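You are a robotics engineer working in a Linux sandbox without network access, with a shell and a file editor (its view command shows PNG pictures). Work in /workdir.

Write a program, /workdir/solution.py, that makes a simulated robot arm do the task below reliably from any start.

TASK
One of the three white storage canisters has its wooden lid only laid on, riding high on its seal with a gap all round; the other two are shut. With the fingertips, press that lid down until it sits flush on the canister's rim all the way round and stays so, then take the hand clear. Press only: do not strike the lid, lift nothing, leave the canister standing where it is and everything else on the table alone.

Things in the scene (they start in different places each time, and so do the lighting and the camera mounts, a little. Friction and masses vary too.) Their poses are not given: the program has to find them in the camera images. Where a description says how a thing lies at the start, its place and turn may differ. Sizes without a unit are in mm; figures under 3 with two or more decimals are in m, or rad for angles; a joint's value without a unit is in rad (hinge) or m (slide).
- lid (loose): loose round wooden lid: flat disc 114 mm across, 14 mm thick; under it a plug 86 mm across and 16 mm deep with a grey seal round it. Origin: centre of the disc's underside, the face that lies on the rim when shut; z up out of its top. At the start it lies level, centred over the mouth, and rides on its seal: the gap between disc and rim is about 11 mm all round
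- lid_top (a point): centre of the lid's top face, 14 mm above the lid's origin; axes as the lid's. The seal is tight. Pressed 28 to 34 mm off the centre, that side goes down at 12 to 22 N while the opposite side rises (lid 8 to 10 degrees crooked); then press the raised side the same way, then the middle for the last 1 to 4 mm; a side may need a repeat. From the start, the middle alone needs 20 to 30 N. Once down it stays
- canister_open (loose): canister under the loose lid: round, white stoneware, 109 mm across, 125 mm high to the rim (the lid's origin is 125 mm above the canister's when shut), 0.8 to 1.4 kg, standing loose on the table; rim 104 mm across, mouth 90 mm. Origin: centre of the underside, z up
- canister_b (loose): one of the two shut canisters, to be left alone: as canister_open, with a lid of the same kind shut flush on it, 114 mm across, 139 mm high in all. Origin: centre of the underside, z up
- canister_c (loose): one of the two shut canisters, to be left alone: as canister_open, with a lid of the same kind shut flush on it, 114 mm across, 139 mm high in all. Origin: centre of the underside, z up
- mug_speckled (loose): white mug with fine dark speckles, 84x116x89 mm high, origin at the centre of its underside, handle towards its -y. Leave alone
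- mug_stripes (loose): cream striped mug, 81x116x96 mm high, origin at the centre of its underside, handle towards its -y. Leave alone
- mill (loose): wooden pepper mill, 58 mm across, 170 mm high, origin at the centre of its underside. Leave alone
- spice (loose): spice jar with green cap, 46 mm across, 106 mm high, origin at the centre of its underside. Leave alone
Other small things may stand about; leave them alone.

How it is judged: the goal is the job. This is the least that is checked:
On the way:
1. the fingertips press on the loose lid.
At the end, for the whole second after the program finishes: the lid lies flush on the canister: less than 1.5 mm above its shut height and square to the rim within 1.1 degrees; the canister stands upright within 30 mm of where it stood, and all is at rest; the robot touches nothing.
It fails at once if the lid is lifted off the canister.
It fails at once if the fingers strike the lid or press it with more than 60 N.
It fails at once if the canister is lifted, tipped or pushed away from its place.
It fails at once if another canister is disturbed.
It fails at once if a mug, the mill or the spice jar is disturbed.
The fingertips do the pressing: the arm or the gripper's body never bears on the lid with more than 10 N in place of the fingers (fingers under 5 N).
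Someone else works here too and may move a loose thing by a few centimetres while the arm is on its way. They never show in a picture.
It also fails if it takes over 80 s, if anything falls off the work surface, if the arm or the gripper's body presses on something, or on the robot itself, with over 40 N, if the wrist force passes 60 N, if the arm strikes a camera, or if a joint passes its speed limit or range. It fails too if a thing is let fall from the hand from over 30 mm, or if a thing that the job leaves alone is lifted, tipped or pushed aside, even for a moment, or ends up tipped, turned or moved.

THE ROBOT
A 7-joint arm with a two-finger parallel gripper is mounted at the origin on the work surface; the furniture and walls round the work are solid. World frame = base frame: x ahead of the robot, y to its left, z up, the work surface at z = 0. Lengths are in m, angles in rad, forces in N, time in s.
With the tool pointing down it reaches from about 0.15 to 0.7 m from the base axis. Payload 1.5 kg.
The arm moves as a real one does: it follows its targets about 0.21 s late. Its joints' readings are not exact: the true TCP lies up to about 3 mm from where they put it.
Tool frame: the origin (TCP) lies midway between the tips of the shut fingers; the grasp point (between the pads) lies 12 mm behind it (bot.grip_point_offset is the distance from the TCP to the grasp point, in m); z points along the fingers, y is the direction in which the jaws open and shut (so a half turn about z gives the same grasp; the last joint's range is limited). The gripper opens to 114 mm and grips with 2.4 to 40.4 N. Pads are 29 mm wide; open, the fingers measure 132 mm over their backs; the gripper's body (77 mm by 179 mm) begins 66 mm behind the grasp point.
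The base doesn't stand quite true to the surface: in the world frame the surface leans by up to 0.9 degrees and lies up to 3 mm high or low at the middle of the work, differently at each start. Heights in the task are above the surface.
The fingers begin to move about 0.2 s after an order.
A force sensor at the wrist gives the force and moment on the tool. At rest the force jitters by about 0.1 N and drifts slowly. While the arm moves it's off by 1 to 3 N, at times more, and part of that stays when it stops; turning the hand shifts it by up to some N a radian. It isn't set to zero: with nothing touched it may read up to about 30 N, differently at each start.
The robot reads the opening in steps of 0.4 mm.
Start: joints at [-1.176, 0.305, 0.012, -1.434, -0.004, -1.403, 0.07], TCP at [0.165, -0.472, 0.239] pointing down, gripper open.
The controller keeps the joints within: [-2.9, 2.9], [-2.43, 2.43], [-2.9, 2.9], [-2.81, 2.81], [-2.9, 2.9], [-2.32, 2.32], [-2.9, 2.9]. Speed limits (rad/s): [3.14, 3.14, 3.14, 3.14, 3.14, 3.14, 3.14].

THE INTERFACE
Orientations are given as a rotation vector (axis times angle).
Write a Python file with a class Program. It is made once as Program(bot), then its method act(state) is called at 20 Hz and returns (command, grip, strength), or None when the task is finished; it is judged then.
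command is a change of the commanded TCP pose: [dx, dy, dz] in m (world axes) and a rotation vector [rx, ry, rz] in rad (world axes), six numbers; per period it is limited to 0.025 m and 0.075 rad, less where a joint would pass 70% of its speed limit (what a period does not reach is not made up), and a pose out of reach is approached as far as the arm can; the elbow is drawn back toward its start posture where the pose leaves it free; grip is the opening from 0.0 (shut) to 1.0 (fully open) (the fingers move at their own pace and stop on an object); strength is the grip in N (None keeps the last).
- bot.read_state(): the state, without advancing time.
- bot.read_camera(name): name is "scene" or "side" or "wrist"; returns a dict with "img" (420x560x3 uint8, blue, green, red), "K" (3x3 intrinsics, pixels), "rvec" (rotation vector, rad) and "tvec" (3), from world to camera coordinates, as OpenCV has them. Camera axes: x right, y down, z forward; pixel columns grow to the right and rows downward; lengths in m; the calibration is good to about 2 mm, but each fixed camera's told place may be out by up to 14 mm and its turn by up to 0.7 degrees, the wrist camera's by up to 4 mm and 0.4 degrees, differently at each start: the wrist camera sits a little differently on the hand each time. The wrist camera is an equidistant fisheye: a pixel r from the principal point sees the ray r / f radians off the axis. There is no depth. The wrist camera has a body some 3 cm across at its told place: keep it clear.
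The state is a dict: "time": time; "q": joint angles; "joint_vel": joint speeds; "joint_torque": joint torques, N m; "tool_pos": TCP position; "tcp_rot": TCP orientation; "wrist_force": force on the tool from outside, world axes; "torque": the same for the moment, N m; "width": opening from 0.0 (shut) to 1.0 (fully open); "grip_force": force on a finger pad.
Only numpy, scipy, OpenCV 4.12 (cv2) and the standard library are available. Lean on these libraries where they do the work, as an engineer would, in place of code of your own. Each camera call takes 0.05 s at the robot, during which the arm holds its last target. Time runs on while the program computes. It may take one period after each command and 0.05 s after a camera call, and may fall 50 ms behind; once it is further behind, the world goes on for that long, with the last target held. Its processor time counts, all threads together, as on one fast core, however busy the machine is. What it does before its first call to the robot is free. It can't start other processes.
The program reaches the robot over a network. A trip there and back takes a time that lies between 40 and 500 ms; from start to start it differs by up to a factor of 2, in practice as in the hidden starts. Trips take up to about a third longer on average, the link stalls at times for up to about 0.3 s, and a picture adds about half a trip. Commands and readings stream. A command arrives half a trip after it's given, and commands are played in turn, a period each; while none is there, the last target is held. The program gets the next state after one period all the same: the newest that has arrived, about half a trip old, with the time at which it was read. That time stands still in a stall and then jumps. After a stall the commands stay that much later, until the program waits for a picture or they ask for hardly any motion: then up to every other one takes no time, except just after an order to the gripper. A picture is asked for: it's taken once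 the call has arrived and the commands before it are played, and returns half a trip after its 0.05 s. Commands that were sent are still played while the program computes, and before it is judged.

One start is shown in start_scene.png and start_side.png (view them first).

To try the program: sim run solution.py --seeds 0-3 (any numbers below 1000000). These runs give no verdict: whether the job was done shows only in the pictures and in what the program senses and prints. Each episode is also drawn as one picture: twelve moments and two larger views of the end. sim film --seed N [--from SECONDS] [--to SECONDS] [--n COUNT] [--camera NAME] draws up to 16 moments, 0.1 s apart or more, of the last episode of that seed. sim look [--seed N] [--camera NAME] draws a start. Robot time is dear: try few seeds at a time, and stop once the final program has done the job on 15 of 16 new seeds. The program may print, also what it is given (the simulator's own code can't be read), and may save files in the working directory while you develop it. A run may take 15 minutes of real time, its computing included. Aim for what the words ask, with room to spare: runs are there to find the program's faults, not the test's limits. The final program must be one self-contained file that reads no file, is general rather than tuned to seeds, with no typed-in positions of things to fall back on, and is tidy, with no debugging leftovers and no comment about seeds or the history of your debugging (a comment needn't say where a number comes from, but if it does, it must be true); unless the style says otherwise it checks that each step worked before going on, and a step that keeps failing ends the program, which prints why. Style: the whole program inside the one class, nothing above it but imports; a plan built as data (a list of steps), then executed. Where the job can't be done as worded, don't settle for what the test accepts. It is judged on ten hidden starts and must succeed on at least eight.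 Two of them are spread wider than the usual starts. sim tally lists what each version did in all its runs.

View /workdir/start_scene.png

View /workdir/start_side.png

```bash
cd /workdir; ls -la; sim --help; nproc; python3 -V
```

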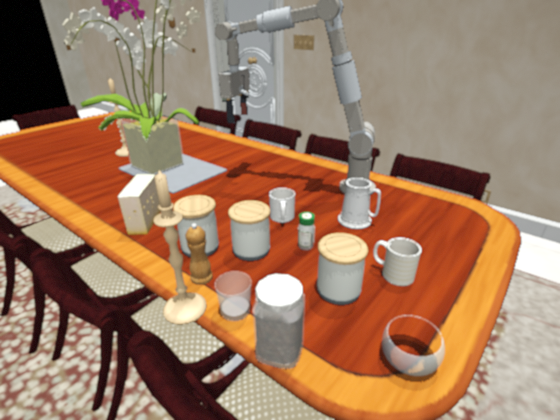

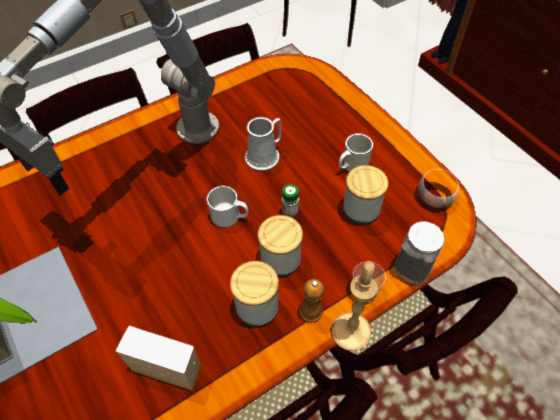

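```text
total 720
drwxr-xr-x  3 agent agent   4096 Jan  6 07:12 .
drwxr-xr-x 23 root  root    4096 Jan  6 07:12 ..
drwxr-xr-x  2 agent agent   4096 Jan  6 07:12 pics
-rw-r--r--  1 agent agent 340920 Jan  1  1970 start_scene.png
-rw-r--r--  1 agent agent 379180 Jan  1  1970 start_side.png
usage: sim [-h] {run,look,film,tally} ...

positional arguments:
  {run,look,film,tally}

options:
  -h, --help            show this help message and exit
4
Python 3.13.15
```

```bash
cd /workdir; sim run --help; sim look --help; sim film --help; sim tally; for s in 1 2 3 4 5 6; do sim look --seed $s; done; sim look --seed 1 --camera wrist; ls -la pics
```

```text
usage: sim run [-h] [--seeds SEEDS] [--film] program

positional arguments:
  program

options:
  -h, --help     show this help message and exit
  --seeds SEEDS
  --film
usage: sim look [-h] [--seed SEED] [--camera CAMERA]

options:
  -h, --help       show this help message and exit
  --seed SEED
  --camera CAMERA
usage: sim film [-h] [--seed SEED] [--from START] [--to STOP] [--n N]
                [--camera CAMERA]

options:
  -h, --help       show this help message and exit
  --seed SEED
  --from START
  --to STOP
  --n N
  --camera CAMERA
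no runs yet
picture: /workdir/pics/look_1.png
picture: /workdir/pics/look_2.png
picture: /workdir/pics/look_3.png
picture: /workdir/pics/look_4.png
picture: /workdir/pics/look_5.png
picture: /workdir/pics/look_6.png
picture: /workdir/pics/look_7.png
total 2240
drwxr-xr-x 2 agent agent   4096 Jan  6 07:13 .
drwxr-xr-x 3 agent agent   4096 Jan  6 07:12 ..
-rw-r--r-- 1 agent agent 339173 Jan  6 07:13 look_1.png
-rw-r--r-- 1 agent agent 341667 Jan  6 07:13 look_2.png
-rw-r--r-- 1 agent agent 334593 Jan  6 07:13 look_3.png
-rw-r--r-- 1 agent agent 339118 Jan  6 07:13 look_4.png
-rw-r--r-- 1 agent agent 345926 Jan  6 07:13 look_5.png
-rw-r--r-- 1 agent agent 335398 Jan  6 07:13 look_6.png
-rw-r--r-- 1 agent agent 238417 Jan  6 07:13 look_7.png
```

```bash
cd /workdir; python3 -c "
import cv2,numpy as np
I=[cv2.imread(f'pics/look_{i}.png') for i in range(1,7)]
cv2.imwrite('m.png',np.vstack([np.hstack(I[:3]),np.hstack(I[3:])]))"
```

View /workdir/m.png

View /workdir/pics/look_7.png

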